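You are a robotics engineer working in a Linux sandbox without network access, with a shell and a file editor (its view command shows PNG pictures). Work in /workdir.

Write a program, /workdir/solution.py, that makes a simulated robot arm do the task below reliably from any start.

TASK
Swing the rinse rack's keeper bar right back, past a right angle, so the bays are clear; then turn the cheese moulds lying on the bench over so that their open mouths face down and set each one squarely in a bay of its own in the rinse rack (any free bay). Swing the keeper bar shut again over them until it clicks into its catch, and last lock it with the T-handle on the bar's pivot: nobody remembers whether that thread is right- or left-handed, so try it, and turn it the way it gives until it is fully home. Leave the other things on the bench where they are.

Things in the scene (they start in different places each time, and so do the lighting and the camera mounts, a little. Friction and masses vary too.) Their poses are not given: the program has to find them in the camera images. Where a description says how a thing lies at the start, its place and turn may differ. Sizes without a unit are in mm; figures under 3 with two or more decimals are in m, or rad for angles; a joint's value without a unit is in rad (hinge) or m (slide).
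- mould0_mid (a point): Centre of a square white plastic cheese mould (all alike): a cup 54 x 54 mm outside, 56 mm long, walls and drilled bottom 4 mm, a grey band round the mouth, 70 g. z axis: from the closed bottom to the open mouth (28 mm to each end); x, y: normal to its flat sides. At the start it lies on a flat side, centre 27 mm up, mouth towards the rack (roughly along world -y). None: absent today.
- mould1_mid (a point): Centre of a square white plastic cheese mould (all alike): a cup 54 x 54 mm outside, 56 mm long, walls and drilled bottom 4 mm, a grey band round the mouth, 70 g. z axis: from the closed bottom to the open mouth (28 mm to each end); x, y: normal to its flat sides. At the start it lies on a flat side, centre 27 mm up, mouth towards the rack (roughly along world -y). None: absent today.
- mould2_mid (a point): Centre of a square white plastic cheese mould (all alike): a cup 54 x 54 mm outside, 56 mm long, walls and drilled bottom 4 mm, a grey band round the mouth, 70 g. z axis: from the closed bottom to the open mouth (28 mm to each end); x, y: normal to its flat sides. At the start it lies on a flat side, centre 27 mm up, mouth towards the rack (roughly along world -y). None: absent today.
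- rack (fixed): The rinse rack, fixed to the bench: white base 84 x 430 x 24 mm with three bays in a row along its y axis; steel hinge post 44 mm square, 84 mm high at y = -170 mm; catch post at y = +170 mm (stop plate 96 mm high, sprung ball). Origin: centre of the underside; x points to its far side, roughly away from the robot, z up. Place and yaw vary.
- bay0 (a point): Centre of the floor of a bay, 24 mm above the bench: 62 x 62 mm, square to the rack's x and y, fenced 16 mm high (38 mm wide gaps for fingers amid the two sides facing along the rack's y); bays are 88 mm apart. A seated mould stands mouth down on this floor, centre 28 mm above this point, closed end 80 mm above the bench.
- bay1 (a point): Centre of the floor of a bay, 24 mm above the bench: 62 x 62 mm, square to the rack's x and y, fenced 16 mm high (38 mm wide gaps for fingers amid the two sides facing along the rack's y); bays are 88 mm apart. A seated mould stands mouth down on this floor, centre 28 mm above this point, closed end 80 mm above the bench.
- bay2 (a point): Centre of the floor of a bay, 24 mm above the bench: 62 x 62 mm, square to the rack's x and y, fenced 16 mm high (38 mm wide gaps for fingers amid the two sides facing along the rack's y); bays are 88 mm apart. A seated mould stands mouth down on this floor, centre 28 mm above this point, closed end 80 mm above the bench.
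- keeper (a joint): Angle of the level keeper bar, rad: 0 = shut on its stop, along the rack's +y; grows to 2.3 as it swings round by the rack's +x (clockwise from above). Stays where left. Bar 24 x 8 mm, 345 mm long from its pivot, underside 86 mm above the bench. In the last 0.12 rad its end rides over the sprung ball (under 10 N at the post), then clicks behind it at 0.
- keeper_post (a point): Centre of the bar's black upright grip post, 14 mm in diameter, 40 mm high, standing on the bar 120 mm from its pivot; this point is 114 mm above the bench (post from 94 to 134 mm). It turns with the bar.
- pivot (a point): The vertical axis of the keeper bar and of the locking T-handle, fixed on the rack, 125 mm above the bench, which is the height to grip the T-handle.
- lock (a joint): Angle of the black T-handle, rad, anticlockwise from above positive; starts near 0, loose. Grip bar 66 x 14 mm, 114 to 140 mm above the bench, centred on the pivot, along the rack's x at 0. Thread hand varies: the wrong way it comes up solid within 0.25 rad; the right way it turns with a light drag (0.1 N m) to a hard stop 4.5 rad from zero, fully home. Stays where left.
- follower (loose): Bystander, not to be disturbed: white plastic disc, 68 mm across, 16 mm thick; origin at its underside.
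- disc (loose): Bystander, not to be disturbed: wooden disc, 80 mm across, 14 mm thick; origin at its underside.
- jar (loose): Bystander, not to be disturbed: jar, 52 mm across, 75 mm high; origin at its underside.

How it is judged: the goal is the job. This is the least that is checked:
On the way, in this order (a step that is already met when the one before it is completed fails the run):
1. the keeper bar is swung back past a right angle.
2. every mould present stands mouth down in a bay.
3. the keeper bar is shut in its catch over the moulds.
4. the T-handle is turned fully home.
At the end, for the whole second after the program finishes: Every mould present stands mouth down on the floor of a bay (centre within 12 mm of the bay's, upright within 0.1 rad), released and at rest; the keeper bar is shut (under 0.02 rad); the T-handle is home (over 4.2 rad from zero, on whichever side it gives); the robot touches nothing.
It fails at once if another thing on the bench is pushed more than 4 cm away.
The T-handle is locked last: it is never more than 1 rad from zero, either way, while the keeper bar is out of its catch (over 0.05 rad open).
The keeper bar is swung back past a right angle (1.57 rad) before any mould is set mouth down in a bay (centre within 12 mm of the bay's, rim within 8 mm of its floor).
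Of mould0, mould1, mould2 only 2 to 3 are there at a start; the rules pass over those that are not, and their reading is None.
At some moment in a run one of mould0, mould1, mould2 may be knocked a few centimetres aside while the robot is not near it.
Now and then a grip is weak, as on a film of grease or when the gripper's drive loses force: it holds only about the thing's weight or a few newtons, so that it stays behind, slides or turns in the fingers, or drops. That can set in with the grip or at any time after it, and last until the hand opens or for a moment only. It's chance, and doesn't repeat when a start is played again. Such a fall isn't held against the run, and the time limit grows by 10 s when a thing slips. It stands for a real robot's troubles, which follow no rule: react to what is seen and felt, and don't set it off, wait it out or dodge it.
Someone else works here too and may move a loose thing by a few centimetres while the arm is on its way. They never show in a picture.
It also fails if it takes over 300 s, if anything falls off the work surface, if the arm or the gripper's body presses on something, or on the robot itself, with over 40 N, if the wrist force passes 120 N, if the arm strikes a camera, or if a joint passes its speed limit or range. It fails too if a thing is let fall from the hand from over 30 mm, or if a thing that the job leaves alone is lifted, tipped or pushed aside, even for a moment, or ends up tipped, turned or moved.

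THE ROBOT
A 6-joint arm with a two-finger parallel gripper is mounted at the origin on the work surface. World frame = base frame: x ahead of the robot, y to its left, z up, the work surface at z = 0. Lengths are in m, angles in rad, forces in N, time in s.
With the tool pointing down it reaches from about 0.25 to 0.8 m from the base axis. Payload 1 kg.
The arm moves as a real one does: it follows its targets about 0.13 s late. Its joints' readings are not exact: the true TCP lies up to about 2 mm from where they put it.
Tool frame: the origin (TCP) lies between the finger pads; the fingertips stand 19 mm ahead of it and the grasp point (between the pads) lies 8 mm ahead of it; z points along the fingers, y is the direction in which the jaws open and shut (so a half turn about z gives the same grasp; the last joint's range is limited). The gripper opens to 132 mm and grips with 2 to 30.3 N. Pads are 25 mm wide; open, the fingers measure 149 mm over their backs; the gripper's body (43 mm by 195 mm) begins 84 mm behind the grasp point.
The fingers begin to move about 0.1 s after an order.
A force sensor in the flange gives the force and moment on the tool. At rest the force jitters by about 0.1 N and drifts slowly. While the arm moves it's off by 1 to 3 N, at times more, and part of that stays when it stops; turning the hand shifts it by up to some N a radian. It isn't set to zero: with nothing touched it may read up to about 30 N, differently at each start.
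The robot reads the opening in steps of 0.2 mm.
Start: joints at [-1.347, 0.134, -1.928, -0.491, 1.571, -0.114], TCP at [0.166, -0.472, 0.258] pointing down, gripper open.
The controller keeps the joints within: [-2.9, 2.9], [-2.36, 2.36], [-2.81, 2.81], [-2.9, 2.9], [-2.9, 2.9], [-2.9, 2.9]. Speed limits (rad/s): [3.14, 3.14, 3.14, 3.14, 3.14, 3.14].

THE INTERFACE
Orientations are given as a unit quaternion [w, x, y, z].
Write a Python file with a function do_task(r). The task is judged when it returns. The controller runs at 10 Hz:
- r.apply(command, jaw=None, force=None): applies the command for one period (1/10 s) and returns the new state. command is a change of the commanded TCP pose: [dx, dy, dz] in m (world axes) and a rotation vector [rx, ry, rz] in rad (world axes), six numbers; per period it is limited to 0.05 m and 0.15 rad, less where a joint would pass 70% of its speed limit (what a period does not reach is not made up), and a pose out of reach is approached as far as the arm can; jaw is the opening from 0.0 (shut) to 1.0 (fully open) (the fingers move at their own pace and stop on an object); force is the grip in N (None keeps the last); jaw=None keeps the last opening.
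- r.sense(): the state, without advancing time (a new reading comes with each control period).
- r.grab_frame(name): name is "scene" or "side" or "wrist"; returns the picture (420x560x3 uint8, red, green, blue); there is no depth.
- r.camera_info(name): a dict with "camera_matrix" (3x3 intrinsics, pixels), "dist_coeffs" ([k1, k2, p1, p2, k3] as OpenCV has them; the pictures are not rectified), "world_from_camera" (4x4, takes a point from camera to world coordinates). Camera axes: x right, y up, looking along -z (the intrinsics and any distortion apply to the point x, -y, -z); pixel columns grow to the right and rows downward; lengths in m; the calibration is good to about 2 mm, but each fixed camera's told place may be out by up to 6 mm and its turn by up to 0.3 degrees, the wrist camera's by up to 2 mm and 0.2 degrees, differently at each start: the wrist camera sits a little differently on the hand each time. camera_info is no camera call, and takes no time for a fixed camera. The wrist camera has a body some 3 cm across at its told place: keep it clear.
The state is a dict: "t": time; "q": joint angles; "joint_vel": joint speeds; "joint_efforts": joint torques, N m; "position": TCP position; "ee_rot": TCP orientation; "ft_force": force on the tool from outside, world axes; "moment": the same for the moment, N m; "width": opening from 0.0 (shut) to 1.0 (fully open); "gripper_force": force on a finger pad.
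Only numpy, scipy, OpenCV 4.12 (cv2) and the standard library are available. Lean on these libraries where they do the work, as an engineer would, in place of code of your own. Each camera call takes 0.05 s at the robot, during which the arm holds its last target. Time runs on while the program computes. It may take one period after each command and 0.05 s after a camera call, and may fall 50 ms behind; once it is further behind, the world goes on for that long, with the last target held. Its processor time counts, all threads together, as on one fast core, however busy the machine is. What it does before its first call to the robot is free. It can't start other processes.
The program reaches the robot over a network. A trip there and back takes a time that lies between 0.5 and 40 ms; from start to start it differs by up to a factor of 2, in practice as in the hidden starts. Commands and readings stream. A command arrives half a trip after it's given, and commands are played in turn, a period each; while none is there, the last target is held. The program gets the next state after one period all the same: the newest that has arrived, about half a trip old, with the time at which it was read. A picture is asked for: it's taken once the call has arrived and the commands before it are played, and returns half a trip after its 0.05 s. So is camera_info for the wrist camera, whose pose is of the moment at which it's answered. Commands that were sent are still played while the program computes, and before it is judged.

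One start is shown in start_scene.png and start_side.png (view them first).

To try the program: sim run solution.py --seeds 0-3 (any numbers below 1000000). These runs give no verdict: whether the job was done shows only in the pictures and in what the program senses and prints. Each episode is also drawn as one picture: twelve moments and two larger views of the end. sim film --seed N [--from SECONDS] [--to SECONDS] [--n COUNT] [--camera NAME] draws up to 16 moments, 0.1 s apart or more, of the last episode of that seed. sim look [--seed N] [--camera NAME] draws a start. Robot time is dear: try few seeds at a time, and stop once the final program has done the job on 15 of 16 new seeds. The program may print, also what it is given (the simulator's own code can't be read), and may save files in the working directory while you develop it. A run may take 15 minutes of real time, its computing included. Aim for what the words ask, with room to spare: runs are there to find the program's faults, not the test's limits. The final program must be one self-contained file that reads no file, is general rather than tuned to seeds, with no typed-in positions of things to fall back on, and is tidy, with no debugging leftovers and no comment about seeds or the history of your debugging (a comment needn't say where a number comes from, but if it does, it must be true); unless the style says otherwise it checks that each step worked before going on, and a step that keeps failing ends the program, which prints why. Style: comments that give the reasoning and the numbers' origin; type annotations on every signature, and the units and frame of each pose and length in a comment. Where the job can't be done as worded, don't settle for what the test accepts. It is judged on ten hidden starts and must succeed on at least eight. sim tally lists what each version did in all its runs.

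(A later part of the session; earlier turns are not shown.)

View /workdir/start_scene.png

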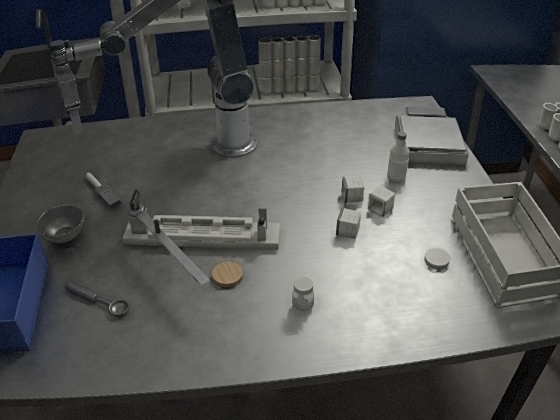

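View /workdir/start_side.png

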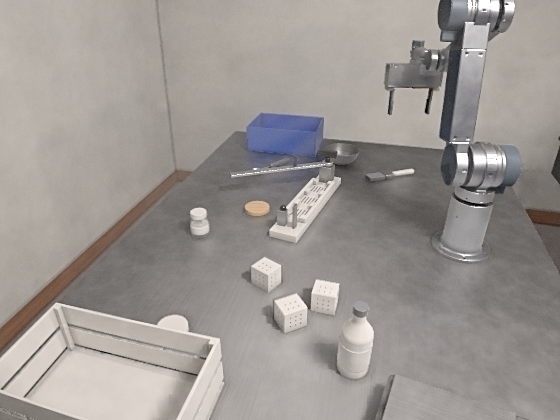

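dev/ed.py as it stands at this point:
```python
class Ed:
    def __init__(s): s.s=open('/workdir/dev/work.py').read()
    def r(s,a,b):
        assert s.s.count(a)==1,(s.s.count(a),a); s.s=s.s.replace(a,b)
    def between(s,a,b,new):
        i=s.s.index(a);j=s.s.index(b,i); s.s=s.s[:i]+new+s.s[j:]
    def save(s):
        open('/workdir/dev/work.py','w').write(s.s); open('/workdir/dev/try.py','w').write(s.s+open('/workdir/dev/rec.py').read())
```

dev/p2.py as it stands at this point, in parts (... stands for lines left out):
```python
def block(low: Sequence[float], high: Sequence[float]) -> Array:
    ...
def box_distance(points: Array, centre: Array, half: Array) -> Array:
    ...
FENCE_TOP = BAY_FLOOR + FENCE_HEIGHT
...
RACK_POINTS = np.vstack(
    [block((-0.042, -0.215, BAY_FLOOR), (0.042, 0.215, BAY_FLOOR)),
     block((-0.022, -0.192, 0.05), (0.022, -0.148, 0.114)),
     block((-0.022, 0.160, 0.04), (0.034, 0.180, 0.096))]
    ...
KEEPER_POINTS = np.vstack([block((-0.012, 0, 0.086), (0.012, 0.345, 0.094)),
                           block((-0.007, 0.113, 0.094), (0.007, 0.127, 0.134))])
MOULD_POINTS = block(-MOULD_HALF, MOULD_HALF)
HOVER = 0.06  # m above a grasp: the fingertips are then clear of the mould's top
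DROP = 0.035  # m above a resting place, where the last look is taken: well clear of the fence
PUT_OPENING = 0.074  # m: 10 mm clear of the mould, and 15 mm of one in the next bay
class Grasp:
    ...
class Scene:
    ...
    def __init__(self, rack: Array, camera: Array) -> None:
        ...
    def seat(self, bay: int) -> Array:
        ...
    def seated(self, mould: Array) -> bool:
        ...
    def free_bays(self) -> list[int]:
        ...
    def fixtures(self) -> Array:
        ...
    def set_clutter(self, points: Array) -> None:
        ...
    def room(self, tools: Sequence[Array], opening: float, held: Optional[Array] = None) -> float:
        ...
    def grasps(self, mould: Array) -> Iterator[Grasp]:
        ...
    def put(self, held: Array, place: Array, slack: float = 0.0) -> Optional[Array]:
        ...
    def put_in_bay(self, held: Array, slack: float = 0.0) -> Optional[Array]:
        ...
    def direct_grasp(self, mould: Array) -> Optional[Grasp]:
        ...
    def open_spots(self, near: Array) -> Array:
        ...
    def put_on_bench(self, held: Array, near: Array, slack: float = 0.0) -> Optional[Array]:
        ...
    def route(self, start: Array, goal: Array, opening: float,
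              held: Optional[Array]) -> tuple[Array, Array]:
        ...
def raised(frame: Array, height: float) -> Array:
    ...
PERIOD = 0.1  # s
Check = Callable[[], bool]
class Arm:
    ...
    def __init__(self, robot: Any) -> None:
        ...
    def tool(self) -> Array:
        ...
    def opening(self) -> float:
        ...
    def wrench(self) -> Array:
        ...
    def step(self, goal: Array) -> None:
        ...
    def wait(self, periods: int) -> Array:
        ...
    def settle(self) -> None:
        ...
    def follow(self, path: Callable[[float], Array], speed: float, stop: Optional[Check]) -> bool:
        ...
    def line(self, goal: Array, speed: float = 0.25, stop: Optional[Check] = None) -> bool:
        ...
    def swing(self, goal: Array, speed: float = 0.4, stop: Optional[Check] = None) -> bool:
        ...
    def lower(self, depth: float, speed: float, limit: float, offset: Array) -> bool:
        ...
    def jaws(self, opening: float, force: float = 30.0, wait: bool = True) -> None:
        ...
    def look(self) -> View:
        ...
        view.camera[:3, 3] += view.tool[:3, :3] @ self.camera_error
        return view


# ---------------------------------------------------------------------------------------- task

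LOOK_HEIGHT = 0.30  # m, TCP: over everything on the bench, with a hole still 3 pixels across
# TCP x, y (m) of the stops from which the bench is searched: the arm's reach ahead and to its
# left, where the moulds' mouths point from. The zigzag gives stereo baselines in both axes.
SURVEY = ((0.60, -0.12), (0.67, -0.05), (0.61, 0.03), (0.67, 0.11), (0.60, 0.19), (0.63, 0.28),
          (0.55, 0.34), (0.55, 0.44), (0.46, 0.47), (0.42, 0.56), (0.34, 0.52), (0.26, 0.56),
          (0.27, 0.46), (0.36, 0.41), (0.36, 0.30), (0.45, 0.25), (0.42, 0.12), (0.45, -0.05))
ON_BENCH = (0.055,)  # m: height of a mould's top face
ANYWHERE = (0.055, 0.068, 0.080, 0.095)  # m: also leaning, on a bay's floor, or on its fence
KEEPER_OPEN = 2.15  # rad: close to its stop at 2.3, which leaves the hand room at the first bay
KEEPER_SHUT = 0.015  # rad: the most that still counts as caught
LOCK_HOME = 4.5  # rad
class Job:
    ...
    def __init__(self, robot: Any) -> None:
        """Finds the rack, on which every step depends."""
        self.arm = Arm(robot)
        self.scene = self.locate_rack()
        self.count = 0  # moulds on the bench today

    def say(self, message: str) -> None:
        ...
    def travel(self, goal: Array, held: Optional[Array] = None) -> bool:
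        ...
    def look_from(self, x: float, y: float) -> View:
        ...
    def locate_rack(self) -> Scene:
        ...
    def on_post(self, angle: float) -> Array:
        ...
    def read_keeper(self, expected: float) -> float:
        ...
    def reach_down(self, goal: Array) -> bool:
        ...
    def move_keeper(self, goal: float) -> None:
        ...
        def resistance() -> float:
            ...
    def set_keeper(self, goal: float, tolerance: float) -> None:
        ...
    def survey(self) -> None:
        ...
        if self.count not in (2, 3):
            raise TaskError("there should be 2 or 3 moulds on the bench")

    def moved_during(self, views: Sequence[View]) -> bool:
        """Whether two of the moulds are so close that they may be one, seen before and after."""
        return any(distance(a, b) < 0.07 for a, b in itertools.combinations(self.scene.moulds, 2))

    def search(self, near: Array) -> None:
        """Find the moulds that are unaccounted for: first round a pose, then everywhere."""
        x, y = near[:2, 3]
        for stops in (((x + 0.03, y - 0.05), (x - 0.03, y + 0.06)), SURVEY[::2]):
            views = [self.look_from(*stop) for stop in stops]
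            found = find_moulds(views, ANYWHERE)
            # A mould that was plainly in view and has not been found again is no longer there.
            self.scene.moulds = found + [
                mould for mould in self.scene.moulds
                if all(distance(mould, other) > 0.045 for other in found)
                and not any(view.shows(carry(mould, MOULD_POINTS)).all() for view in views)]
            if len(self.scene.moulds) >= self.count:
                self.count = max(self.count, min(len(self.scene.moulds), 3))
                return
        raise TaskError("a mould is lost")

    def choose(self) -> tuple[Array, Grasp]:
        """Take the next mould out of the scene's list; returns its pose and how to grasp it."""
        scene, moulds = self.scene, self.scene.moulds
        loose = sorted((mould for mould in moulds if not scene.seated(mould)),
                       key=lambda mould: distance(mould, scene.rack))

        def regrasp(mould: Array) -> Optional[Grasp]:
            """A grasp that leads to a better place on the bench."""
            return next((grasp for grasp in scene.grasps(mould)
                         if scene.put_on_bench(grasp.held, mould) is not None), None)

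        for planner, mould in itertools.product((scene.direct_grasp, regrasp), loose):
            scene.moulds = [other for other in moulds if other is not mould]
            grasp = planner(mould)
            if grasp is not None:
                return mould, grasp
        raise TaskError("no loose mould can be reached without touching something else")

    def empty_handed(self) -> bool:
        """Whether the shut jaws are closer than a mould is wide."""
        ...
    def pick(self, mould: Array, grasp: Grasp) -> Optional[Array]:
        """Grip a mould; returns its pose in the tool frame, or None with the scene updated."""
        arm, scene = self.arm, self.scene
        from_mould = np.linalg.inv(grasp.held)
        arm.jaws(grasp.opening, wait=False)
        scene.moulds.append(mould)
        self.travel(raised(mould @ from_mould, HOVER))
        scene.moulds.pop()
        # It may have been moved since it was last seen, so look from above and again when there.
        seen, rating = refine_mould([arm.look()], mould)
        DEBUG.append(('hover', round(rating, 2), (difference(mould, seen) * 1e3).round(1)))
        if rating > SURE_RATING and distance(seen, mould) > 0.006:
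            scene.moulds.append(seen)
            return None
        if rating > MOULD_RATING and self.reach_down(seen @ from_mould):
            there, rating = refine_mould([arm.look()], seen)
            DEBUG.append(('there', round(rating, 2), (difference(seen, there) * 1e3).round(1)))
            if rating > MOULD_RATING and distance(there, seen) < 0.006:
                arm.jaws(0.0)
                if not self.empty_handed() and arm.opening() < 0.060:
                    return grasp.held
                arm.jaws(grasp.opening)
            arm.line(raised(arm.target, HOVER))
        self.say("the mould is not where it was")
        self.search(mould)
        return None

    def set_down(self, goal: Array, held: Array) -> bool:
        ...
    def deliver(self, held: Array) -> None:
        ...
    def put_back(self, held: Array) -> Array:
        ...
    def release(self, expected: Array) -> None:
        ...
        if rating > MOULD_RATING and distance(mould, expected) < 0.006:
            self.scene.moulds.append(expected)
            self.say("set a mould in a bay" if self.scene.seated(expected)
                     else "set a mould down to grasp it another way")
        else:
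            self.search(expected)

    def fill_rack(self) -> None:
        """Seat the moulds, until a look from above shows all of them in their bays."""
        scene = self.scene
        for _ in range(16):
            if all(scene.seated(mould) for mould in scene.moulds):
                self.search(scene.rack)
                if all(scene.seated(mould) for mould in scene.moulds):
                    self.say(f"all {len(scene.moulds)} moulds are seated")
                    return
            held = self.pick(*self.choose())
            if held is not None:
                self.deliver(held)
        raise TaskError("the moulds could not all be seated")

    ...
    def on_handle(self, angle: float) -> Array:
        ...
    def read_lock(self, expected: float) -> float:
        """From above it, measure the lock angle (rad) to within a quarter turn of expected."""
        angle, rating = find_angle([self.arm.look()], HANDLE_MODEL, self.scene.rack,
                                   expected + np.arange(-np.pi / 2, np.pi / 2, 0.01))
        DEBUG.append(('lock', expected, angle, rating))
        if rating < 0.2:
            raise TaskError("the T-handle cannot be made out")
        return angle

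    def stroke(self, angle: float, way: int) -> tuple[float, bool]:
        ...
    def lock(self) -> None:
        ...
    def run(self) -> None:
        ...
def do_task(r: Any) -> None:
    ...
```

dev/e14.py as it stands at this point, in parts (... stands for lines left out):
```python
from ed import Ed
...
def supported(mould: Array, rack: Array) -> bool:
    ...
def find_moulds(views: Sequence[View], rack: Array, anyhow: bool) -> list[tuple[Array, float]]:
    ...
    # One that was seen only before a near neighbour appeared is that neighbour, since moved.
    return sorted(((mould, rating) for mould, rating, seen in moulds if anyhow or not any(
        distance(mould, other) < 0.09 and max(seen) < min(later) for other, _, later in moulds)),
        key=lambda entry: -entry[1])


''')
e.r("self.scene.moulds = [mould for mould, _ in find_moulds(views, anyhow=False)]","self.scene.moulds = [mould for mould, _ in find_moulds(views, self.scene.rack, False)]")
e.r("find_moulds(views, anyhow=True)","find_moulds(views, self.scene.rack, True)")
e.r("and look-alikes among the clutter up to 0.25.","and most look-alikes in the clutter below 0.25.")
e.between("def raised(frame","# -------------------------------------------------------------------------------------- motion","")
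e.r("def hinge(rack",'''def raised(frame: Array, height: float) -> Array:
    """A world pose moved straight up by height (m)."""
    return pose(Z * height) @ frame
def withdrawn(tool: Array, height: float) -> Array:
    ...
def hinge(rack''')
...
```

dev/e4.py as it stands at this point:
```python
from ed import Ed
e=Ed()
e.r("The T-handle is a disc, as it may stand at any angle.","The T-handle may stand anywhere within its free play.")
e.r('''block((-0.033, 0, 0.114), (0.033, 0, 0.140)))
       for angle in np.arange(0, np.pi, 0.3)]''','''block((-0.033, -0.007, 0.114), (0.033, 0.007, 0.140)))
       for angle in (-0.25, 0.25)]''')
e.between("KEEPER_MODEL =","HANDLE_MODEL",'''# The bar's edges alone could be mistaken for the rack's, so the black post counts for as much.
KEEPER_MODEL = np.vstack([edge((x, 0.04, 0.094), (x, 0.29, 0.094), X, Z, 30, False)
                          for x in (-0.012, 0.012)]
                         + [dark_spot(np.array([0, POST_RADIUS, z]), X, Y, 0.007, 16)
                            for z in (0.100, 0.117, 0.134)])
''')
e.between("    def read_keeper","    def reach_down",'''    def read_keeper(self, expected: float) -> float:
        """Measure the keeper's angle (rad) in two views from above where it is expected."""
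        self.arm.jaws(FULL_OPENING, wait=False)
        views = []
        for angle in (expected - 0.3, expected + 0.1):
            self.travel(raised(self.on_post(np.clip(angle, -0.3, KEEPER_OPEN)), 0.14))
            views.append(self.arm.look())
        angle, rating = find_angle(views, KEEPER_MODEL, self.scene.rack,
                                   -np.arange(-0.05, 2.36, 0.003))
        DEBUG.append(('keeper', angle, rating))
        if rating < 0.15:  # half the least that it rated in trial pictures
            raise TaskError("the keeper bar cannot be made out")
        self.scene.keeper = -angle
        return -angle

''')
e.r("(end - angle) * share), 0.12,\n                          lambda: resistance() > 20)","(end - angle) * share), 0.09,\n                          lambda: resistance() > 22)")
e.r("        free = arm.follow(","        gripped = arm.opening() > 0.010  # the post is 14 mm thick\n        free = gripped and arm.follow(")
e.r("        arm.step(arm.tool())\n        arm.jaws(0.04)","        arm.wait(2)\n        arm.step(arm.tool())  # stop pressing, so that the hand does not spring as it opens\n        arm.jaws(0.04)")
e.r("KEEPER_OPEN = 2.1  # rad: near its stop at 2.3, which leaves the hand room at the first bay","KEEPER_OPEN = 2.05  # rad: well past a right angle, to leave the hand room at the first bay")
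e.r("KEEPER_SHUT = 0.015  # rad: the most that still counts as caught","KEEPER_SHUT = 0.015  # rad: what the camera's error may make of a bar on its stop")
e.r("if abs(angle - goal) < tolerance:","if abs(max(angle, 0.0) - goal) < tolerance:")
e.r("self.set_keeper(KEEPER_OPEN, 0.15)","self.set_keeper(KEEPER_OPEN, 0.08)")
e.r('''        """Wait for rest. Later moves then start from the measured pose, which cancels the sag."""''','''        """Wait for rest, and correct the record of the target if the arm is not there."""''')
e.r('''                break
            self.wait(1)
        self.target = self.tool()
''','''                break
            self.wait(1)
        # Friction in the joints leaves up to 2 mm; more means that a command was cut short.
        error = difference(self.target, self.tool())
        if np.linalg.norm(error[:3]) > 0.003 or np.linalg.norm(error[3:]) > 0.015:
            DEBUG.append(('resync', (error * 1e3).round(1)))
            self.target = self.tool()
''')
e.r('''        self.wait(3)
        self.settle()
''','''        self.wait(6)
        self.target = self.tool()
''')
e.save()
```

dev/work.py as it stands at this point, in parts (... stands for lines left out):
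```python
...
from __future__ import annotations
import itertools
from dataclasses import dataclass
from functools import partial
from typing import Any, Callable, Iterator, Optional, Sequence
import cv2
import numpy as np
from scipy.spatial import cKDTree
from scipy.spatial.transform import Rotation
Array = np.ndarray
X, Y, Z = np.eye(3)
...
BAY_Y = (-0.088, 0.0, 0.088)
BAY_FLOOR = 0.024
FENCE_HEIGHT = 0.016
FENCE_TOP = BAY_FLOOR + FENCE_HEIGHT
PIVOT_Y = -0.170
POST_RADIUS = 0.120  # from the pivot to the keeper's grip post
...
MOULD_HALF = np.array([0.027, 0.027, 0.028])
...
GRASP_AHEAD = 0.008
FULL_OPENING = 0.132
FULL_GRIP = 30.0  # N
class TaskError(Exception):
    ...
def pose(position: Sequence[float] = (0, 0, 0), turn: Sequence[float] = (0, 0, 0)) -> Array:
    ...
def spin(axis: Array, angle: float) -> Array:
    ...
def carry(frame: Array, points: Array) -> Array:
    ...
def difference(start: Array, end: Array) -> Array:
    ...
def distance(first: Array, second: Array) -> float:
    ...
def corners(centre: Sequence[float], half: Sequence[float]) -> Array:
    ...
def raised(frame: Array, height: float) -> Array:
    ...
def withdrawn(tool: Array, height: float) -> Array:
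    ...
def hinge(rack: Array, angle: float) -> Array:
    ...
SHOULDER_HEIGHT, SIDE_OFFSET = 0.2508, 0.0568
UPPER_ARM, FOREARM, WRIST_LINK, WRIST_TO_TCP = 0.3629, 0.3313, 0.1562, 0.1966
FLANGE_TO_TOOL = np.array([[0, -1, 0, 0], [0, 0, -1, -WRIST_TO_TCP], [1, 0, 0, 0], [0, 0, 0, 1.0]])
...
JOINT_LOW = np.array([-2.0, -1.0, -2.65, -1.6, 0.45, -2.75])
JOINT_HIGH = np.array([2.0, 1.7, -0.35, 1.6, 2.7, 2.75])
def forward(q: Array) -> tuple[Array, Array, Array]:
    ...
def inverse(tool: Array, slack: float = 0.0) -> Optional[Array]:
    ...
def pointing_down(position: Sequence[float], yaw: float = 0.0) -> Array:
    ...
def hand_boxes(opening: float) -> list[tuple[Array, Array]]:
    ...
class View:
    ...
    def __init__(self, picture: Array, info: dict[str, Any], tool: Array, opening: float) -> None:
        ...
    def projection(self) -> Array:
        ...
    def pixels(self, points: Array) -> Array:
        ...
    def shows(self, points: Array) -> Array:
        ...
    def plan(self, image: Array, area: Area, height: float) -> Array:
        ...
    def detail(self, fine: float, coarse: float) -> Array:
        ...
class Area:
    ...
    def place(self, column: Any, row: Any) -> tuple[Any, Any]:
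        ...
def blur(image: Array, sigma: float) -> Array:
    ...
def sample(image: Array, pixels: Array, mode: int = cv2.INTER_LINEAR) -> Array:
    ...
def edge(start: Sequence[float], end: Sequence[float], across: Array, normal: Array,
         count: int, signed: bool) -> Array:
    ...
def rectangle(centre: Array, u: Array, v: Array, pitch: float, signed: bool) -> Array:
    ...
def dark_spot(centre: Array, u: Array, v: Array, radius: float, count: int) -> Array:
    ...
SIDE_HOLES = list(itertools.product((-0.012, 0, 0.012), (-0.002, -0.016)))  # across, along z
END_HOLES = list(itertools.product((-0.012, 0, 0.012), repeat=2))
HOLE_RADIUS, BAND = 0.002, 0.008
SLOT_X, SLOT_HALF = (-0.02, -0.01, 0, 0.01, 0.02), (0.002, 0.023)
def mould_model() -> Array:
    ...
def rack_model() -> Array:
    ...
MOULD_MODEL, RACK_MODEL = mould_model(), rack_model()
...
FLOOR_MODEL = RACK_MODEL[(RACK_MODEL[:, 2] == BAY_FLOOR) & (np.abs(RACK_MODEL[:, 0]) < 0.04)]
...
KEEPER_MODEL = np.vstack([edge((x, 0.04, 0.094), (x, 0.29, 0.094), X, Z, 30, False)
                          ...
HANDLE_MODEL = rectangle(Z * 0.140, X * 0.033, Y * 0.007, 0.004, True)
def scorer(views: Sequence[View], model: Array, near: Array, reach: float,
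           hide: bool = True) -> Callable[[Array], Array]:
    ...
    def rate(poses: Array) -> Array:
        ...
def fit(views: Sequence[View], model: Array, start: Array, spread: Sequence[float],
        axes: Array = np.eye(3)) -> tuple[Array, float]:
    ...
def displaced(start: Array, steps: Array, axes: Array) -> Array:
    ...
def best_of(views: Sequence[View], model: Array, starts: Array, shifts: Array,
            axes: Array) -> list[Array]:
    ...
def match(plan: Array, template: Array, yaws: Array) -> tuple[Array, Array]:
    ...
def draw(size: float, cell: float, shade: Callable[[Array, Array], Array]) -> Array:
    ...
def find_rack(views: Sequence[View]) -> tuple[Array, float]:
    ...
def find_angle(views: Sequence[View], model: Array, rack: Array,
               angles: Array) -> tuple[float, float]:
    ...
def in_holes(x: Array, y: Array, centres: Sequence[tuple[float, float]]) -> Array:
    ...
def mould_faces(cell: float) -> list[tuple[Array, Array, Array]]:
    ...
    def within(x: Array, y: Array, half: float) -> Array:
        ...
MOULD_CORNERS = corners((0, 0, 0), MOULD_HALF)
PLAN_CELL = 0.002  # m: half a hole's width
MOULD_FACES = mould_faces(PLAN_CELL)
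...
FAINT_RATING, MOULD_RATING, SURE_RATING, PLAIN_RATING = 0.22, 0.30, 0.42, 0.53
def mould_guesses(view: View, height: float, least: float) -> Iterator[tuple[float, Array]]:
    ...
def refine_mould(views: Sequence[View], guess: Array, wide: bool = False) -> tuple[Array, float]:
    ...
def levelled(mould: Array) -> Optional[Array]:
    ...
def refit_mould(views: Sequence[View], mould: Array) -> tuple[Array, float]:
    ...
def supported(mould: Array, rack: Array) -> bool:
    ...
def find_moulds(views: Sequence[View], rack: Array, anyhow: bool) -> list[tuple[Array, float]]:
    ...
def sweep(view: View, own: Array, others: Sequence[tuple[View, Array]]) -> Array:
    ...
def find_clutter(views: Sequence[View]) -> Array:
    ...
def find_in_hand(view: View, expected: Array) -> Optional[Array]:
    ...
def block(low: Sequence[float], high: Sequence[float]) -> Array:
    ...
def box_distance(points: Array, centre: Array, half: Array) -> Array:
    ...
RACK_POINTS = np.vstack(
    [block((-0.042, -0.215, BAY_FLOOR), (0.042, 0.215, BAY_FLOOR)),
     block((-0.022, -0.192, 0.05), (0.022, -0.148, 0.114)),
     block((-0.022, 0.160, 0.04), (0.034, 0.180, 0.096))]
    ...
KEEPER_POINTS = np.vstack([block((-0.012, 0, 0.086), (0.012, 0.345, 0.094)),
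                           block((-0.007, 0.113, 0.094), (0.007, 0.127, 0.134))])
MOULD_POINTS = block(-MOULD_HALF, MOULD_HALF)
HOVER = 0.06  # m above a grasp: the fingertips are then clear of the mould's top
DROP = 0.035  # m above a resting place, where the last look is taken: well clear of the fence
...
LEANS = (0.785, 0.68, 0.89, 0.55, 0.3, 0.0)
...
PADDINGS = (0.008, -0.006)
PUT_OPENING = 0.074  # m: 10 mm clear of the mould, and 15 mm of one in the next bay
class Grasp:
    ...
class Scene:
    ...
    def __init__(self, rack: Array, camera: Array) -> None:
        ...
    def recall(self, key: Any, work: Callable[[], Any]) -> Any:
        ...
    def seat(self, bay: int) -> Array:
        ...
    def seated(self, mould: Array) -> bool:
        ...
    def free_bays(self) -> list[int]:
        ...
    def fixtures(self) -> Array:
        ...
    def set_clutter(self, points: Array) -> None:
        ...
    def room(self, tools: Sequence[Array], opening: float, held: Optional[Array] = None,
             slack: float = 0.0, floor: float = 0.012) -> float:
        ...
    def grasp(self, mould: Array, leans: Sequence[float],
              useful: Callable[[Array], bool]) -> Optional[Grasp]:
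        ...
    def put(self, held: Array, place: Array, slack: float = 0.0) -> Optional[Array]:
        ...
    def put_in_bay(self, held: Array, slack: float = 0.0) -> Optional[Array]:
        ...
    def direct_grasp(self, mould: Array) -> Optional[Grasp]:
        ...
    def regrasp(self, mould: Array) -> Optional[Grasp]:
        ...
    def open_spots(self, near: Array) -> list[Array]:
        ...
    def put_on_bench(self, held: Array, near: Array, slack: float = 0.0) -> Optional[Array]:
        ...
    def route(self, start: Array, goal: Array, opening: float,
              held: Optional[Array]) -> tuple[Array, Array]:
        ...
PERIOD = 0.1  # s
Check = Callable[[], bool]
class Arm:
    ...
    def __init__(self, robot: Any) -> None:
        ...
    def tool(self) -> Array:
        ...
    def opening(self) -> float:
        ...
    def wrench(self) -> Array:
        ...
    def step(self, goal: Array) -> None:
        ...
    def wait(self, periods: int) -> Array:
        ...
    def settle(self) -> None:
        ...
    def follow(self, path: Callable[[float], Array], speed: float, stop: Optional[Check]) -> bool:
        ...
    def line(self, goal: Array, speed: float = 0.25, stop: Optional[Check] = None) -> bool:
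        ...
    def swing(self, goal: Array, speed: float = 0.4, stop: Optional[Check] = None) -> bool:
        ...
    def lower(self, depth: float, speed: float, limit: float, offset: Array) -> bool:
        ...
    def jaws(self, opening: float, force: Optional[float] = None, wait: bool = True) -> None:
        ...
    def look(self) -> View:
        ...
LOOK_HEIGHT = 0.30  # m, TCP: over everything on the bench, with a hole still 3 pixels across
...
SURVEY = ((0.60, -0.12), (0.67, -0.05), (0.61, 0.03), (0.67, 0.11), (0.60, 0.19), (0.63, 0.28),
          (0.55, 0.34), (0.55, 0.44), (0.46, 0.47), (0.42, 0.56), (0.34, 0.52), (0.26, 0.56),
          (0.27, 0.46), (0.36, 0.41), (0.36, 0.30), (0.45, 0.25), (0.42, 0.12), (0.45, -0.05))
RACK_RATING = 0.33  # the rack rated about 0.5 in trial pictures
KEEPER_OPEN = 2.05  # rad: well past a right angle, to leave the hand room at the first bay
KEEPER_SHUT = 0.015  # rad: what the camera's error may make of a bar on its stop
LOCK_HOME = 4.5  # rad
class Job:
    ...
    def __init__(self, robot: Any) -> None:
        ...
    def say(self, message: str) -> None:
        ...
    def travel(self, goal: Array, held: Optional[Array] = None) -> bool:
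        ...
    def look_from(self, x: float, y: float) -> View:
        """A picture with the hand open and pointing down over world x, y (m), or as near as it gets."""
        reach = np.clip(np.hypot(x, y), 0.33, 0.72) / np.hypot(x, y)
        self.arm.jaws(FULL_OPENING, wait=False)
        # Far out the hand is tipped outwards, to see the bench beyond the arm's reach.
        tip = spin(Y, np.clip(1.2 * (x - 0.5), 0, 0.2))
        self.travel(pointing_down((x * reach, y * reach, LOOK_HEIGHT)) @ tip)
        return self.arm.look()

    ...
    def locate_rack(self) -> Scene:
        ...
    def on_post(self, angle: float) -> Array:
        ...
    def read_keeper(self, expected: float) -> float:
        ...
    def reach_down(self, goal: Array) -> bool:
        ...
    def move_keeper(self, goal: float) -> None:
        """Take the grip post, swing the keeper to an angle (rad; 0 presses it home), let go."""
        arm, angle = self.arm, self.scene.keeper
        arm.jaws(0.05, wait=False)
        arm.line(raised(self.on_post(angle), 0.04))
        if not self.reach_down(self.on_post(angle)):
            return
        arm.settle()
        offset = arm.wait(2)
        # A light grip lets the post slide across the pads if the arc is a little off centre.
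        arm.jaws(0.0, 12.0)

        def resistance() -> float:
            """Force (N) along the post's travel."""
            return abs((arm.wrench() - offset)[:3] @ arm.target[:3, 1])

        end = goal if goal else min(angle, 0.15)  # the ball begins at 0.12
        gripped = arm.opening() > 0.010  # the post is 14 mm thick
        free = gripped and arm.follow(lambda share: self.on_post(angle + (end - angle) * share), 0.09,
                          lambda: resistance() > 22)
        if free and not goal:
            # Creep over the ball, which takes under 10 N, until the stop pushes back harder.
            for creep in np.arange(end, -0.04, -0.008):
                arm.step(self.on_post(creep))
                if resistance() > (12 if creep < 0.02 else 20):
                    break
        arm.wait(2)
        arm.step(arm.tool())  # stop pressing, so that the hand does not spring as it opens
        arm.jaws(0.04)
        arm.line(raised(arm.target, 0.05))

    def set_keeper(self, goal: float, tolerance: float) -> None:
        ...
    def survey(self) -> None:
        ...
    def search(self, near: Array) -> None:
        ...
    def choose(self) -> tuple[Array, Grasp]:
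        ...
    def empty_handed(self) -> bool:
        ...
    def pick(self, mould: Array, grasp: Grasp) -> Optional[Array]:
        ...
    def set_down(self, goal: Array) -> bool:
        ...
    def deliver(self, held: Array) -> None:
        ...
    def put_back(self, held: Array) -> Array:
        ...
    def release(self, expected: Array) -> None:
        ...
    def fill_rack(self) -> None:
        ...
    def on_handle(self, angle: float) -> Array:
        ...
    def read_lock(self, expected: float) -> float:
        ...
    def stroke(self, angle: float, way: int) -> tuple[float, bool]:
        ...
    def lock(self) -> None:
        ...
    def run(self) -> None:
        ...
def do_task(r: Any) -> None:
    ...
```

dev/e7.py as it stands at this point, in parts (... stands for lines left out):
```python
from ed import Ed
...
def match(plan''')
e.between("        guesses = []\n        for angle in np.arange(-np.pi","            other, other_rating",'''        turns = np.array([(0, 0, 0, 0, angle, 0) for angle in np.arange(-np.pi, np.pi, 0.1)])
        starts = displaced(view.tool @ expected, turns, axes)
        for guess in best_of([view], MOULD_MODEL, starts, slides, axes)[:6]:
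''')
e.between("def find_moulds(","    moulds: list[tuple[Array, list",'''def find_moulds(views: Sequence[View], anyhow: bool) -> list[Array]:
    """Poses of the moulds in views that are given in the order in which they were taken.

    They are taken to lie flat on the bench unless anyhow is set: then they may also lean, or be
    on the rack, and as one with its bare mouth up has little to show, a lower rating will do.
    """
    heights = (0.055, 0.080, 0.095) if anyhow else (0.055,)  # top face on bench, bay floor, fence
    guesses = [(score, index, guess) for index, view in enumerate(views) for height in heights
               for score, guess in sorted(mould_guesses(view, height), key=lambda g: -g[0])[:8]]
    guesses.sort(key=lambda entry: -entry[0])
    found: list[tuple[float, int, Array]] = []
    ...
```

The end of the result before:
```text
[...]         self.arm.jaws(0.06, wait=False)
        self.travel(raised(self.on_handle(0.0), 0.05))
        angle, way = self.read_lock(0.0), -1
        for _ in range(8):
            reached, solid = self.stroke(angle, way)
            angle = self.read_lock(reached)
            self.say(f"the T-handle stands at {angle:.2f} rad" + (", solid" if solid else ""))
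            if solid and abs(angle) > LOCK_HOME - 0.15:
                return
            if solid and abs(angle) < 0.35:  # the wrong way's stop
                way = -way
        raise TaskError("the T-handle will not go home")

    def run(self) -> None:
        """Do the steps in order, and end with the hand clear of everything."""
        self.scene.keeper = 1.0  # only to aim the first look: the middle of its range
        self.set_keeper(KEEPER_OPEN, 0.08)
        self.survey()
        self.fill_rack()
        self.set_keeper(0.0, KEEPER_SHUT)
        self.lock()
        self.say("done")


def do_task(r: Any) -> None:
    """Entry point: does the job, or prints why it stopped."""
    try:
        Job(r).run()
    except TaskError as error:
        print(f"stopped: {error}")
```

```bash
cd /workdir; cat > dev/e15.py <<'E'
from ed import Ed
e=Ed()
e.between("    def search(self","    def choose",'''    def search(self, near: Array) -> None:
        """Find the moulds that are unaccounted for: first round a pose, then everywhere."""
        scene, (x, y) = self.scene, near[:2, 3]
        # Straight up first, since the mould in question may be anywhere beneath the hand.
        self.arm.line(raised(self.arm.target, np.clip(0.16 - self.arm.target[2, 3], 0, HOVER)))
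        close = ((x + 0.02, y - 0.05), (x - 0.08, y + 0.05))
        for stops, ruled_out in ((close, self.misses), (SURVEY[::2], [])):
            views = [self.look_from(*stop) for stop in stops]
            found = find_moulds(views, scene.rack, anyhow=True)
            # A known mould gives way to a sure sighting within a knock's distance of it, and is
            # struck off if it was in plain view; the wider search makes good a mistake.
            moulds = [mould for mould in scene.moulds
                      if all(distance(mould, other) > (0.045 if scene.seated(mould) else 0.09)
                             for other, rating in found if rating > SURE_RATING)
                      and sum(view.shows(carry(mould, MOULD_CORNERS)).all() for view in views) < 2]
            for mould, rating in found:
                # A faint sighting is believed only of a mould that stands mouth up close by.
                likely = rating > MOULD_RATING or (mould[2, 2] > 0.8 and distance(mould, near) < 0.15)
                fresh = all(distance(mould, miss) > 0.03 for miss in ruled_out)
                # Only a plain sighting may add to the count.
                wanted = len(moulds) < (3 if rating > PLAIN_RATING else self.count)
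                if wanted and (rating > SURE_RATING or (likely and fresh)) and all(
                        distance(mould, other) > 0.048 for other in moulds):
                    moulds.append(mould)
            scene.moulds = moulds
            if len(moulds) >= self.count:
                self.count = len(moulds)
                return
        raise TaskError("a mould is lost")

''')
e.r('''        self.count = 0  # moulds on the bench today
''','''        self.count = 0  # moulds on the bench today
        self.misses: list[Array] = []  # world poses at which a mould was expected but not seen
''')
e.r('''        self.say("the mould is not where it was")
''','''        self.say("the mould could not be taken where it was expected")
        if rating < SURE_RATING:
            self.misses.append(mould)
''')
e.r("self.scene.moulds = [mould for mould, _ in find_moulds(views, self.scene.rack, False)]","found = find_moulds(views, self.scene.rack, anyhow=False)\n        self.scene.moulds = [mould for mould, _ in found]")
e.r("        # Friction in the joints leaves up to 2 mm; more means that a command was cut short.\n","        # Friction in the joints mostly leaves a millimetre or two, not worth chasing; anything\n        # more is made up by the next move.\n")
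e.r("# half the least that it rated in trial pictures","# it rated 0.3 to 0.5 in trial pictures")
e.r("if rating < 0.2:\n","if rating < 0.2:  # it rated about 0.8 in trial pictures\n")
e.r('''        free = gripped and arm.follow(lambda share: self.on_post(angle + (end - angle) * share), 0.09,
                          lambda: resistance() > 22)''','''        # Twice the ball's force means that something is in the bar's way.
        free = gripped and arm.follow(lambda share: self.on_post(angle + (end - angle) * share),
                                      0.09, lambda: resistance() > 22)''')
e.r('"""A picture with the hand open and pointing down over world x, y (m), or as near as it gets."""','"""A picture from above world x, y (m), or from as near to that as the arm reaches."""')
e.r('''# TCP x, y (m) of the stops from which the bench is searched: the arm's reach ahead and to its
# left, where the moulds' mouths point from. The zigzag gives stereo baselines in both axes.''','''# World x, y (m) of the TCP at the stops from which the bench is searched. They cover the arm's
# reach ahead and to its left, since the moulds face the rack along -y, and their zigzag gives
# stereo baselines along both axes.''')
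e.r('''    def fill_rack(self) -> None:''','''    def fill_rack(self) -> None:''')
e.save()
import re
s=re.sub(r'\n *DEBUG\.append\(.*','',e.s)
open('/workdir/solution.py','w').write(s)
E
python3 dev/e15.py; grep -n DEBUG solution.py; awk 'length>100{print FILENAME":"NR": "$0}' solution.py; python3 -m pyflakes solution.py 2>&1 | head; sed -n 1,330p solution.py | grep -n "" | sed -n '120,330p' | cut -d: -f2-; sed -n '/    def grasp(self/,/^# ---.* motion/p' solution.py
```

```text
solution.py:552:     guesses = sorted(((score, index, guess) for index, view in enumerate(views) for height in heights
solution.py:750:         self.clutter = points[cKDTree(points).query_ball_point(points, 0.025, return_length=True) > 9]
solution.py:881:                     [forward(q)[2] for q in np.linspace(first, last, 16)], opening, held, 0.05) > -0.002:
solution.py:1184:                 likely = rating > MOULD_RATING or (mould[2, 2] > 0.8 and distance(mould, near) < 0.15)


def inverse(tool: Array, slack: float = 0.0) -> Optional[Array]:
    """Joint angles (rad) for a TCP pose, elbow up; None if over slack (rad) out of range."""
    flange = tool @ np.linalg.inv(FLANGE_TO_TOOL)
    x, y, z = flange[:3, 3]
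    if np.hypot(x, y) < 2 * SIDE_OFFSET:
        return None
    q1 = np.arctan2(y, x) - np.arcsin(SIDE_OFFSET / np.hypot(x, y))
    wrist = spin(Z, -q1) @ flange  # its rotation is Ry(pitch) Rz(q5) Ry(-q6)
    pitch = np.arctan2(wrist[2, 1], -wrist[0, 1])
    q5 = np.arccos(np.clip(wrist[1, 1], -1, 1))
    q6 = -np.arctan2(wrist[1, 2], wrist[1, 0])
    out = wrist[0, 3] - WRIST_LINK * np.sin(pitch)
    up = z - SHOULDER_HEIGHT - WRIST_LINK * np.cos(pitch)
    cosine = (out**2 + up**2 - UPPER_ARM**2 - FOREARM**2) / (2 * UPPER_ARM * FOREARM)
    if abs(cosine) > 1:
        return None
    bend = np.arccos(cosine)
    q2 = np.arctan2(out, up) - np.arctan2(FOREARM * np.sin(bend), UPPER_ARM + FOREARM * cosine)
    q = np.array([q1, q2, -bend, pitch - q2 - bend, q5, q6])
    return q if np.all((q > JOINT_LOW - slack) & (q < JOINT_HIGH + slack)) else None


def pointing_down(position: Sequence[float], yaw: float = 0.0) -> Array:
    """TCP pose at a world position (m), fingers down, the camera's side towards azimuth yaw."""
    return pose(position, Z * yaw) @ spin(X, np.pi)


def hand_boxes(opening: float) -> list[tuple[Array, Array]]:
    """Centre and half sizes (m, tool frame) of the two fingers and the gripper's body."""
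    boxes = [(np.array([0, side * (opening / 2 + 0.00425), -0.0285]),
              np.array([0.0125, 0.00425, 0.0475])) for side in (-1, 1)]
    # The body's 80 mm depth is an estimate from the side camera's picture.
    return boxes + [(np.array([0, 0, -0.116]), np.array([0.0215, 0.0975, 0.040]))]


# -------------------------------------------------------------------------------------- vision

class View:
    """One undistorted wrist picture with the place it was taken from."""

    def __init__(self, picture: Array, info: dict[str, Any], tool: Array, opening: float) -> None:
        """tool is the TCP pose and opening the gap between the jaws (m) when it was taken."""
        self.matrix = np.array(info["camera_matrix"])
        self.tool = tool
        # Camera pose, turned to OpenCV's axes (y down, z ahead).
        self.camera = np.array(info["world_from_camera"]) @ spin(X, np.pi)
        grey = cv2.undistort(cv2.cvtColor(picture, cv2.COLOR_RGB2GRAY), self.matrix,
                             np.array(info["dist_coeffs"]))
        # Differences of log brightness are contrasts, which the lighting hardly changes.
        self.image = np.log(grey.astype(np.float32) + 10)
        self.valid = np.zeros(grey.shape, np.uint8)
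        self.valid[3:-20, 3:-3] = 1  # the gripper's body shows along the bottom
        for centre, half in hand_boxes(opening)[:2]:  # padded by 3 mm for the camera's told place
            outline = self.pixels(carry(tool, corners(centre, half + 0.003)))
            cv2.fillConvexPoly(self.valid, cv2.convexHull(outline.astype(np.int32)), 0)

    def projection(self) -> Array:
        """3x4 matrix from world points (m) to homogeneous pixels."""
        return self.matrix @ np.linalg.inv(self.camera)[:3]

    def pixels(self, points: Array) -> Array:
        """Pixel column and row of world points (... x 3, m)."""
        matrix = self.projection()
        rays = points @ matrix[:, :3].T + matrix[:, 3]
        return (rays[..., :2] / np.maximum(rays[..., 2:], 1e-3)).astype(np.float32)

    def shows(self, points: Array) -> Array:
        """Which world points (n x 3, m) are in the picture and not behind the hand."""
        return sample(self.valid, self.pixels(points)[None], cv2.INTER_NEAREST)[0] > 0

    def plan(self, image: Array, area: Area, height: float) -> Array:
        """An image of this view redrawn from above, as if all of it lay at this height (m)."""
        cell_to_world = np.array([[area.cell, 0, area.x[0]], [0, area.cell, area.y[0]],
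                                  [0, 0, height], [0, 0, 1]])
        size = tuple(int((high - low) / area.cell) for low, high in (area.x, area.y))
        return cv2.warpPerspective(image, self.projection() @ cell_to_world, size,
                                   flags=cv2.INTER_LINEAR | cv2.WARP_INVERSE_MAP)

    def detail(self, fine: float, coarse: float) -> Array:
        """Contrast between two scales (pixels); zero where the hand is in the way."""
        weight = self.valid.astype(np.float32)
        level = blur(self.image * weight, coarse) / (blur(weight, coarse) + 1e-6)
        return (blur(self.image, fine) - level) * weight


@dataclass(frozen=True)
class Area:
    """A grid on the bench: world x range, world y range and cell size, all in m."""
    x: tuple[float, float]
    y: tuple[float, float]
    cell: float

    def place(self, column: Any, row: Any) -> tuple[Any, Any]:
        """World x and y (m) of cells."""
        return self.x[0] + column * self.cell, self.y[0] + row * self.cell


def blur(image: Array, sigma: float) -> Array:
    """Gaussian blur, sigma in pixels."""
    return cv2.GaussianBlur(image, (0, 0), sigma)


def sample(image: Array, pixels: Array, mode: int = cv2.INTER_LINEAR) -> Array:
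    """Image values at an m x n x 2 array of pixels; zero outside."""
    return cv2.remap(image, pixels, None, mode)


# A model is an array with one row per probe. A probe compares the brightness on two sides of a
# marking's or a face's edge. Columns, in the thing's frame: point (m), unit direction across the
# edge, the face's normal, and a flag: 1 if the direction is known to lead to the brighter side.

def edge(start: Sequence[float], end: Sequence[float], across: Array, normal: Array,
         count: int, signed: bool) -> Array:
    """Probes spread along a straight edge between two points (m, the thing's frame)."""
    share = (np.arange(count)[:, None] + 0.5) / count
    points = np.array(start) * (1 - share) + np.array(end) * share
    return np.c_[points, np.tile(np.r_[across, normal, signed], (count, 1))]


def rectangle(centre: Array, u: Array, v: Array, pitch: float, signed: bool) -> Array:
    """Outward probes, pitch (m) apart, round a face with half sides u, v (m) and normal u x v."""
    normal = np.cross(u, v) / np.linalg.norm(np.cross(u, v))
    return np.vstack([edge(centre + out - along, centre + out + along, out / np.linalg.norm(out),
                           normal, max(1, round(2 * np.linalg.norm(along) / pitch)), signed)
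                      for out, along in ((u, v), (-u, v), (v, u), (-v, u))])


def dark_spot(centre: Array, u: Array, v: Array, radius: float, count: int) -> Array:
    """Probes round a dark disc (m, the thing's frame) in the plane of the unit vectors u, v."""
    angles = np.arange(count)[:, None] * 2 * np.pi / count
    out = np.cos(angles) * u + np.sin(angles) * v
    return np.c_[centre + radius * out, out, np.tile(np.r_[np.cross(u, v), 1], (count, 1))]


# Measured markings (m). Mould: 4 mm holes and the width of the grey band. Bay floor: dark slots.
SIDE_HOLES = list(itertools.product((-0.012, 0, 0.012), (-0.002, -0.016)))  # across, along z
END_HOLES = list(itertools.product((-0.012, 0, 0.012), repeat=2))
HOLE_RADIUS, BAND = 0.002, 0.008
SLOT_X, SLOT_HALF = (-0.02, -0.01, 0, 0.01, 0.02), (0.002, 0.023)


def mould_model() -> Array:
    """Probes on the outlines, the holes and the band of a mould."""
    side, _, end = MOULD_HALF
    parts = [rectangle(Z * end, X * side, Y * side, 0.014, False),
             rectangle(Z * end, X * (side - 0.004), Y * (side - 0.004), 0.012, False),
             rectangle(-Z * end, Y * side, X * side, 0.014, False)]
    parts += [dark_spot(np.array([a, b, -end]), Y, X, HOLE_RADIUS, 4) for a, b in END_HOLES]
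    for normal in (X, Y, -X, -Y):
        u = np.cross(Z, normal)
        band = normal * side + Z * (end - BAND)
        parts += [rectangle(normal * side, u * side, Z * end, 0.014, False),
                  edge(band - u * side, band + u * side, -Z, normal, 8, True)]
        parts += [dark_spot(normal * side + u * a + Z * b, u, Z, HOLE_RADIUS, 4)
                  for a, b in SIDE_HOLES]
    return np.vstack(parts)


def rack_model() -> Array:
    """Probes on the rack's slots, fences, ends and (measured) catch ball."""
    parts = [dark_spot(np.array([0.019, 0.170, 0.084]), X, Y, 0.009, 16)]
    for y in BAY_Y:
        parts += [rectangle(np.array([x, y, BAY_FLOOR]), X * SLOT_HALF[0], Y * SLOT_HALF[1],
                            0.015, True) for x in SLOT_X]
        fence = rectangle(np.array([0, y, FENCE_TOP]), X * 0.031, Y * 0.031, 0.006, False)
        parts.append(fence[np.abs(fence[:, 0]) > 0.019])  # less the gaps for the fingers
    for side in (-1, 1):
        x, y = side * 0.042, side * 0.215
        parts += [edge((x, -0.139, FENCE_TOP), (x, 0.139, FENCE_TOP), X, Z, 24, False),
                  edge((x, 0.140, BAY_FLOOR), (x, 0.215, BAY_FLOOR), X, Z, 8, False),
                  edge((-0.04, y, BAY_FLOOR), (0.04, y, BAY_FLOOR), Y, Z, 8, False)]
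    return np.vstack(parts)


MOULD_MODEL, RACK_MODEL = mould_model(), rack_model()
# The slots and the base's ends alone give the truest height, as no shadow lies along them.
FLOOR_MODEL = RACK_MODEL[(RACK_MODEL[:, 2] == BAY_FLOOR) & (np.abs(RACK_MODEL[:, 0]) < 0.04)]
# The bar's edges alone could be mistaken for the rack's, so the black post counts for as much.
KEEPER_MODEL = np.vstack([edge((x, 0.04, 0.094), (x, 0.29, 0.094), X, Z, 30, False)
                          for x in (-0.012, 0.012)]
                         + [dark_spot(np.array([0, POST_RADIUS, z]), X, Y, 0.007, 16)
                            for z in (0.100, 0.117, 0.134)])
HANDLE_MODEL = rectangle(Z * 0.140, X * 0.033, Y * 0.007, 0.004, True)


def scorer(views: Sequence[View], model: Array, near: Array, reach: float,
           hide: bool = True) -> Callable[[Array], Array]:
    """A function that rates poses (k x 4 x 4) of a model: about 0 is no match, 1 a perfect one.

    Probes look reach (m) to either side of their edge. The pose `near` sets the picture's scale
    and, if hide is set, which probes face the camera and are clear of the hand.
    """
    seen = []
    for view in views:
        points = carry(near, model[:, :3])
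        rays = view.camera[:3, 3] - points
        ranges = np.linalg.norm(rays, axis=1)
        facing = np.sum(model[:, 6:9] @ near[:3, :3].T * rays, axis=1) / ranges
        weight = np.clip(facing - 0.2, 0, 1) * view.shows(points) if hide else np.ones(len(model))
        if np.count_nonzero(weight) >= 20:
            probes = model[weight > 0]
            ends = np.vstack([probes[:, :3] + side * reach * probes[:, 3:6] for side in (1, -1)])
            image = blur(view.image, 0.5 * reach * view.matrix[0, 0] / np.median(ranges))
            seen.append((view, image, np.c_[ends, np.ones(len(ends))].T.astype(np.float32),
                         probes[:, 9] > 0, weight[weight > 0].astype(np.float32)))

    def rate(poses: Array) -> Array:
        """Weighted mean contrast over the probes, for each pose."""
        total = np.zeros(len(poses))
    def grasp(self, mould: Array, leans: Sequence[float],
              useful: Callable[[Array], bool]) -> Optional[Grasp]:
        """The best clear grasp of a mould with the hand leaning by one of these angles (rad),
        among those for which useful(the mould's pose in the tool frame) holds.

        Gripping over the mouth and the closed end is a last resort for a mould that is hemmed in.
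        """
        balance = carry(mould, -0.004 * Z)  # centre of mass of the walls plus the bottom
        for axes, opening, rise, lean in itertools.product(
                ((0, 1), (2,)), (0.090, 0.074, 0.064), (0.008, 0.015), leans):
            for axis, flip, side in itertools.product(axes, (1, -1), (1, -1) if lean else (1,)):
                jaw = mould[:3, axis] * flip
                if abs(jaw[2]) > 0.72:
                    continue
                up = (Z - jaw * jaw[2]) / np.sqrt(1 - jaw[2]**2)
                tool = np.eye(4)
                tool[:3, :3] = np.c_[np.cross(jaw, -up), jaw, -up]
                # Gripping above the centre keeps the fingertips over the discs and the fences.
                tool[:3, 3] = (mould[:3, 3] if axis == 2 else balance) + up * rise
                tool = tool @ spin(Y, lean * side) @ pose(-Z * GRASP_AHEAD)
                # The camera must see a face with holes, not just the bare mouth.
                eye = carry(np.linalg.inv(mould) @ tool, self.camera)
                held = np.linalg.inv(tool) @ mould
                if eye[2] < 0.6 * np.linalg.norm(eye) and self.room(
                        [tool, withdrawn(tool, HOVER / 2), withdrawn(tool, HOVER)],
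                        opening) > 0 and useful(held):
                    return Grasp(held, opening)
        return None

    def put(self, held: Array, place: Array, slack: float = 0.0) -> Optional[Array]:
        """TCP pose that sets a held mould (tool frame) at a world pose, with any side ahead.

        slack (m) eats into the margins: a mould already in the hand may have shifted a little.
        """
        tools = [place @ spin(Z, quarter * np.pi / 2) @ np.linalg.inv(held) for quarter in range(4)]
        # There is no disc where a mould is put, so the fingers may go lower than elsewhere.
        rooms = [self.room([tool, raised(tool, HOVER)], PUT_OPENING, floor=0.002)
                 if tool[2, 2] < -0.4 else -1.0 for tool in tools]
        return tools[int(np.argmax(rooms))] if max(rooms) > -slack else None

    def put_in_bay(self, held: Array, slack: float = 0.0) -> Optional[Array]:
        """TCP pose that seats a held mould (tool frame) in the best bay that it can reach."""
        tools = (self.put(held, self.seat(bay), slack) for bay in self.free_bays())
        return next((tool for tool in tools if tool is not None), None)

    def direct_grasp(self, mould: Array) -> Optional[Grasp]:
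        """The best grasp that takes a mould straight to a bay, if there is one."""
        return self.grasp(mould, LEANS, lambda held: self.recall(
            ("bay", (held.round(4) + 0.0).tobytes()), lambda: self.put_in_bay(held) is not None))

    def regrasp(self, mould: Array) -> Optional[Grasp]:
        """The most upright grasp that takes a mould to a better place on the bench, if any."""
        return self.grasp(mould, sorted(LEANS), lambda held: self.recall(
            ("bench", mould.tobytes(), held.tobytes()),
            lambda: self.put_on_bench(held, mould) is not None))

    def open_spots(self, near: Array) -> list[Array]:
        """World x, y (m) of places on the bench with room all round, nearest to a pose first."""
        grid = np.array(list(itertools.product(np.arange(0.32, 0.65, 0.03),
                                               np.arange(-0.10, 0.46, 0.03))))
        space = cKDTree(np.vstack([self.fixtures(), self.clutter])[:, :2]).query(grid)[0]
        # Up to 130 mm of room is worth a longer way, for the hand has to lean over there.
        cost = np.linalg.norm(grid - near[:2, 3], axis=1) - 3 * np.minimum(space, 0.13)
        spots: list[Array] = []
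        for k in np.argsort(cost):
            if space[k] > 0.065 and all(np.linalg.norm(grid[k] - spot) > 0.05 for spot in spots):
                spots.append(grid[k])
        return spots[:14]

    def put_on_bench(self, held: Array, near: Array, slack: float = 0.0) -> Optional[Array]:
        """TCP pose that sets a held mould (tool frame) on the bench near a pose, lying so that
        a second grasp can take it straight to a bay."""
        for spot in self.recall(("spots", near.tobytes()), lambda: self.open_spots(near)):
            for offset in (0.0, -0.5, 0.5):
                turn = Z * (np.arctan2(self.rack[1, 0], self.rack[0, 0]) + offset)
                for place in (pose((*spot, MOULD_HALF[2]), turn) @ spin(X, np.pi),
                              pose((*spot, MOULD_HALF[0]), turn) @ spin(X, np.pi / 2)):
                    tool = self.put(held, place, slack)
                    if tool is not None and self.recall(
                            ("onward", place.tobytes()), partial(self.direct_grasp, place)):
                        return tool
        return None

    def route(self, start: Array, goal: Array, opening: float,
              held: Optional[Array]) -> tuple[Array, Array]:
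        """The two TCP poses between which to cross: above start and goal, as low as is clear."""
        for height in np.arange(min(start[2, 3], goal[2, 3]), 0.42, 0.02):
            ends = [raised(end, max(0.0, height - end[2, 3])) for end in (start, goal)]
            first, last = (inverse(end, 0.05) for end in ends)
            if first is not None and last is not None and self.room(
                    [forward(q)[2] for q in np.linspace(first, last, 16)], opening, held, 0.05) > -0.002:
                return ends[0], ends[1]
        raise TaskError("there is no clear way for the arm to its next place")


# -------------------------------------------------------------------------------------- motion
```

```bash
cd /workdir; cat > dev/e16.py <<'E'
from ed import Ed
import re
e=Ed()
e.r("# The slots and the base's ends alone give the truest height, as no shadow lies along them.","# The slots and the base's ends alone gave the truest height in trial pictures.")
e.r('''    guesses = sorted(((score, index, guess) for index, view in enumerate(views) for height in heights
                      for score, guess in mould_guesses(view, height, correlation)),
                     key=lambda entry: -entry[0])
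''','''    guesses = [(score, index, guess) for index, view in enumerate(views) for height in heights
               for score, guess in mould_guesses(view, height, correlation)]
    guesses.sort(key=lambda entry: -entry[0])
''')
e.r('''        self.clutter = points[cKDTree(points).query_ball_point(points, 0.025, return_length=True) > 9]
''','''        neighbours = cKDTree(points).query_ball_point(points, 0.025, return_length=True)
        self.clutter = points[neighbours > 9]
''')
e.r('''            if first is not None and last is not None and self.room(
                    [forward(q)[2] for q in np.linspace(first, last, 16)], opening, held, 0.05) > -0.002:
                return ends[0], ends[1]
''','''            if first is not None and last is not None:
                tools = [forward(q)[2] for q in np.linspace(first, last, 16)]
                if self.room(tools, opening, held, slack=0.05) > -0.002:
                    return ends[0], ends[1]
''')
e.r('''                likely = rating > MOULD_RATING or (mould[2, 2] > 0.8 and distance(mould, near) < 0.15)
''','''                likely = rating > MOULD_RATING or (mould[2, 2] > 0.8
                                                   and distance(mould, near) < 0.15)
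''')
e.r("                if abs(jaw[2]) > 0.72:\n","                if abs(jaw[2]) > 0.72:  # steeper than 45 degrees: a finger would be beneath it\n")
e.r("        # There is no disc where a mould is put, so the fingers may go lower than elsewhere.\n","        # The hand may lean by up to 66 degrees. There is no disc where a mould is put, so the\n        # fingers may go lower than elsewhere.\n")
e.r("        return self.grasp(mould, LEANS, lambda held","        # The same grasp recurs at other places; adding 0.0 gives -0.0 and 0.0 the same key.\n        return self.grasp(mould, LEANS, lambda held")
e.save()
open('/workdir/solution.py','w').write(re.sub(r'\n *DEBUG\.append\(.*','',e.s))
E
python3 dev/e16.py; python3 -c "import solution"; sim run solution.py --seeds 100-103
```

```text
seed 100: ran (128.21 s, 7.5 s of it while the program computed)
  peaks (forces smoothed over 0.04 s; joint_speed as a share of its limit): {'wrist_N': 29.91, 'joint_speed': 0.48}; upsets: ['mould2 knocked at 8.7 s']
  printed:
      25.3 s  the keeper stands at 2.017 rad
      46.0 s  found 2 moulds
      66.4 s  set a mould in a bay
      82.5 s  set a mould in a bay
      85.8 s  all 2 moulds are seated
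     104.1 s  the keeper stands at -0.002 rad
     115.4 s  the T-handle stands at -2.95 rad
     126.9 s  the T-handle stands at -4.45 rad, solid
     126.9 s  done
seed 101: ran (5.92 s, 0.5 s of it while the program computed)
  peaks (forces smoothed over 0.04 s; joint_speed as a share of its limit): {'wrist_N': 0.82, 'joint_speed': 0.24}
  printed:
    stopped: the rack was not found
seed 102: ran (159.34 s, 8.35 s of it while the program computed)
  peaks (forces smoothed over 0.04 s; joint_speed as a share of its limit): {'wrist_N': 34.68, 'joint_speed': 0.5}; upsets: ['mould1 knocked at 11.6 s', 'mould0 was moved 26 mm at 52.1 s']
  printed:
      25.4 s  the keeper stands at 2.023 rad
      45.9 s  found 3 moulds
      53.5 s  the mould could not be taken where it was expected
      75.9 s  set a mould in a bay
      91.2 s  set a mould in a bay
     108.5 s  set a mould in a bay
     111.8 s  all 3 moulds are seated
     129.2 s  the keeper stands at -0.011 rad
     137.2 s  the T-handle stands at -0.11 rad, solid
     145.7 s  the T-handle stands at 2.24 rad
     158.0 s  the T-handle stands at 4.51 rad, solid
     158.0 s  done
seed 103: ran (138.87 s, 7.75 s of it while the program computed)
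  peaks (forces smoothed over 0.04 s; joint_speed as a share of its limit): {'wrist_N': 33.3, 'joint_speed': 0.45}; upsets: ['mould1 knocked at 25.0 s', 'mould0 was moved 18 mm at 43.0 s']
  printed:
      24.8 s  the keeper stands at 2.035 rad
      45.9 s  found 2 moulds
      64.9 s  set a mould in a bay
      72.1 s  the mould has slipped in the fingers
      72.5 s  the mould slipped out of the hand
      94.2 s  set a mould in a bay
      97.5 s  all 2 moulds are seated
     115.1 s  the keeper stands at -0.002 rad
     126.8 s  the T-handle stands at -3.42 rad
     137.5 s  the T-handle stands at -4.47 rad, solid
     137.5 s  done
seed 100 drawn, picture: /workdir/pics/film_38_100.png
seed 101 drawn, picture: /workdir/pics/film_38_101.png
seed 102 drawn, picture: /workdir/pics/film_38_102.png
seed 103 drawn, picture: /workdir/pics/film_38_103.png
4 run
```

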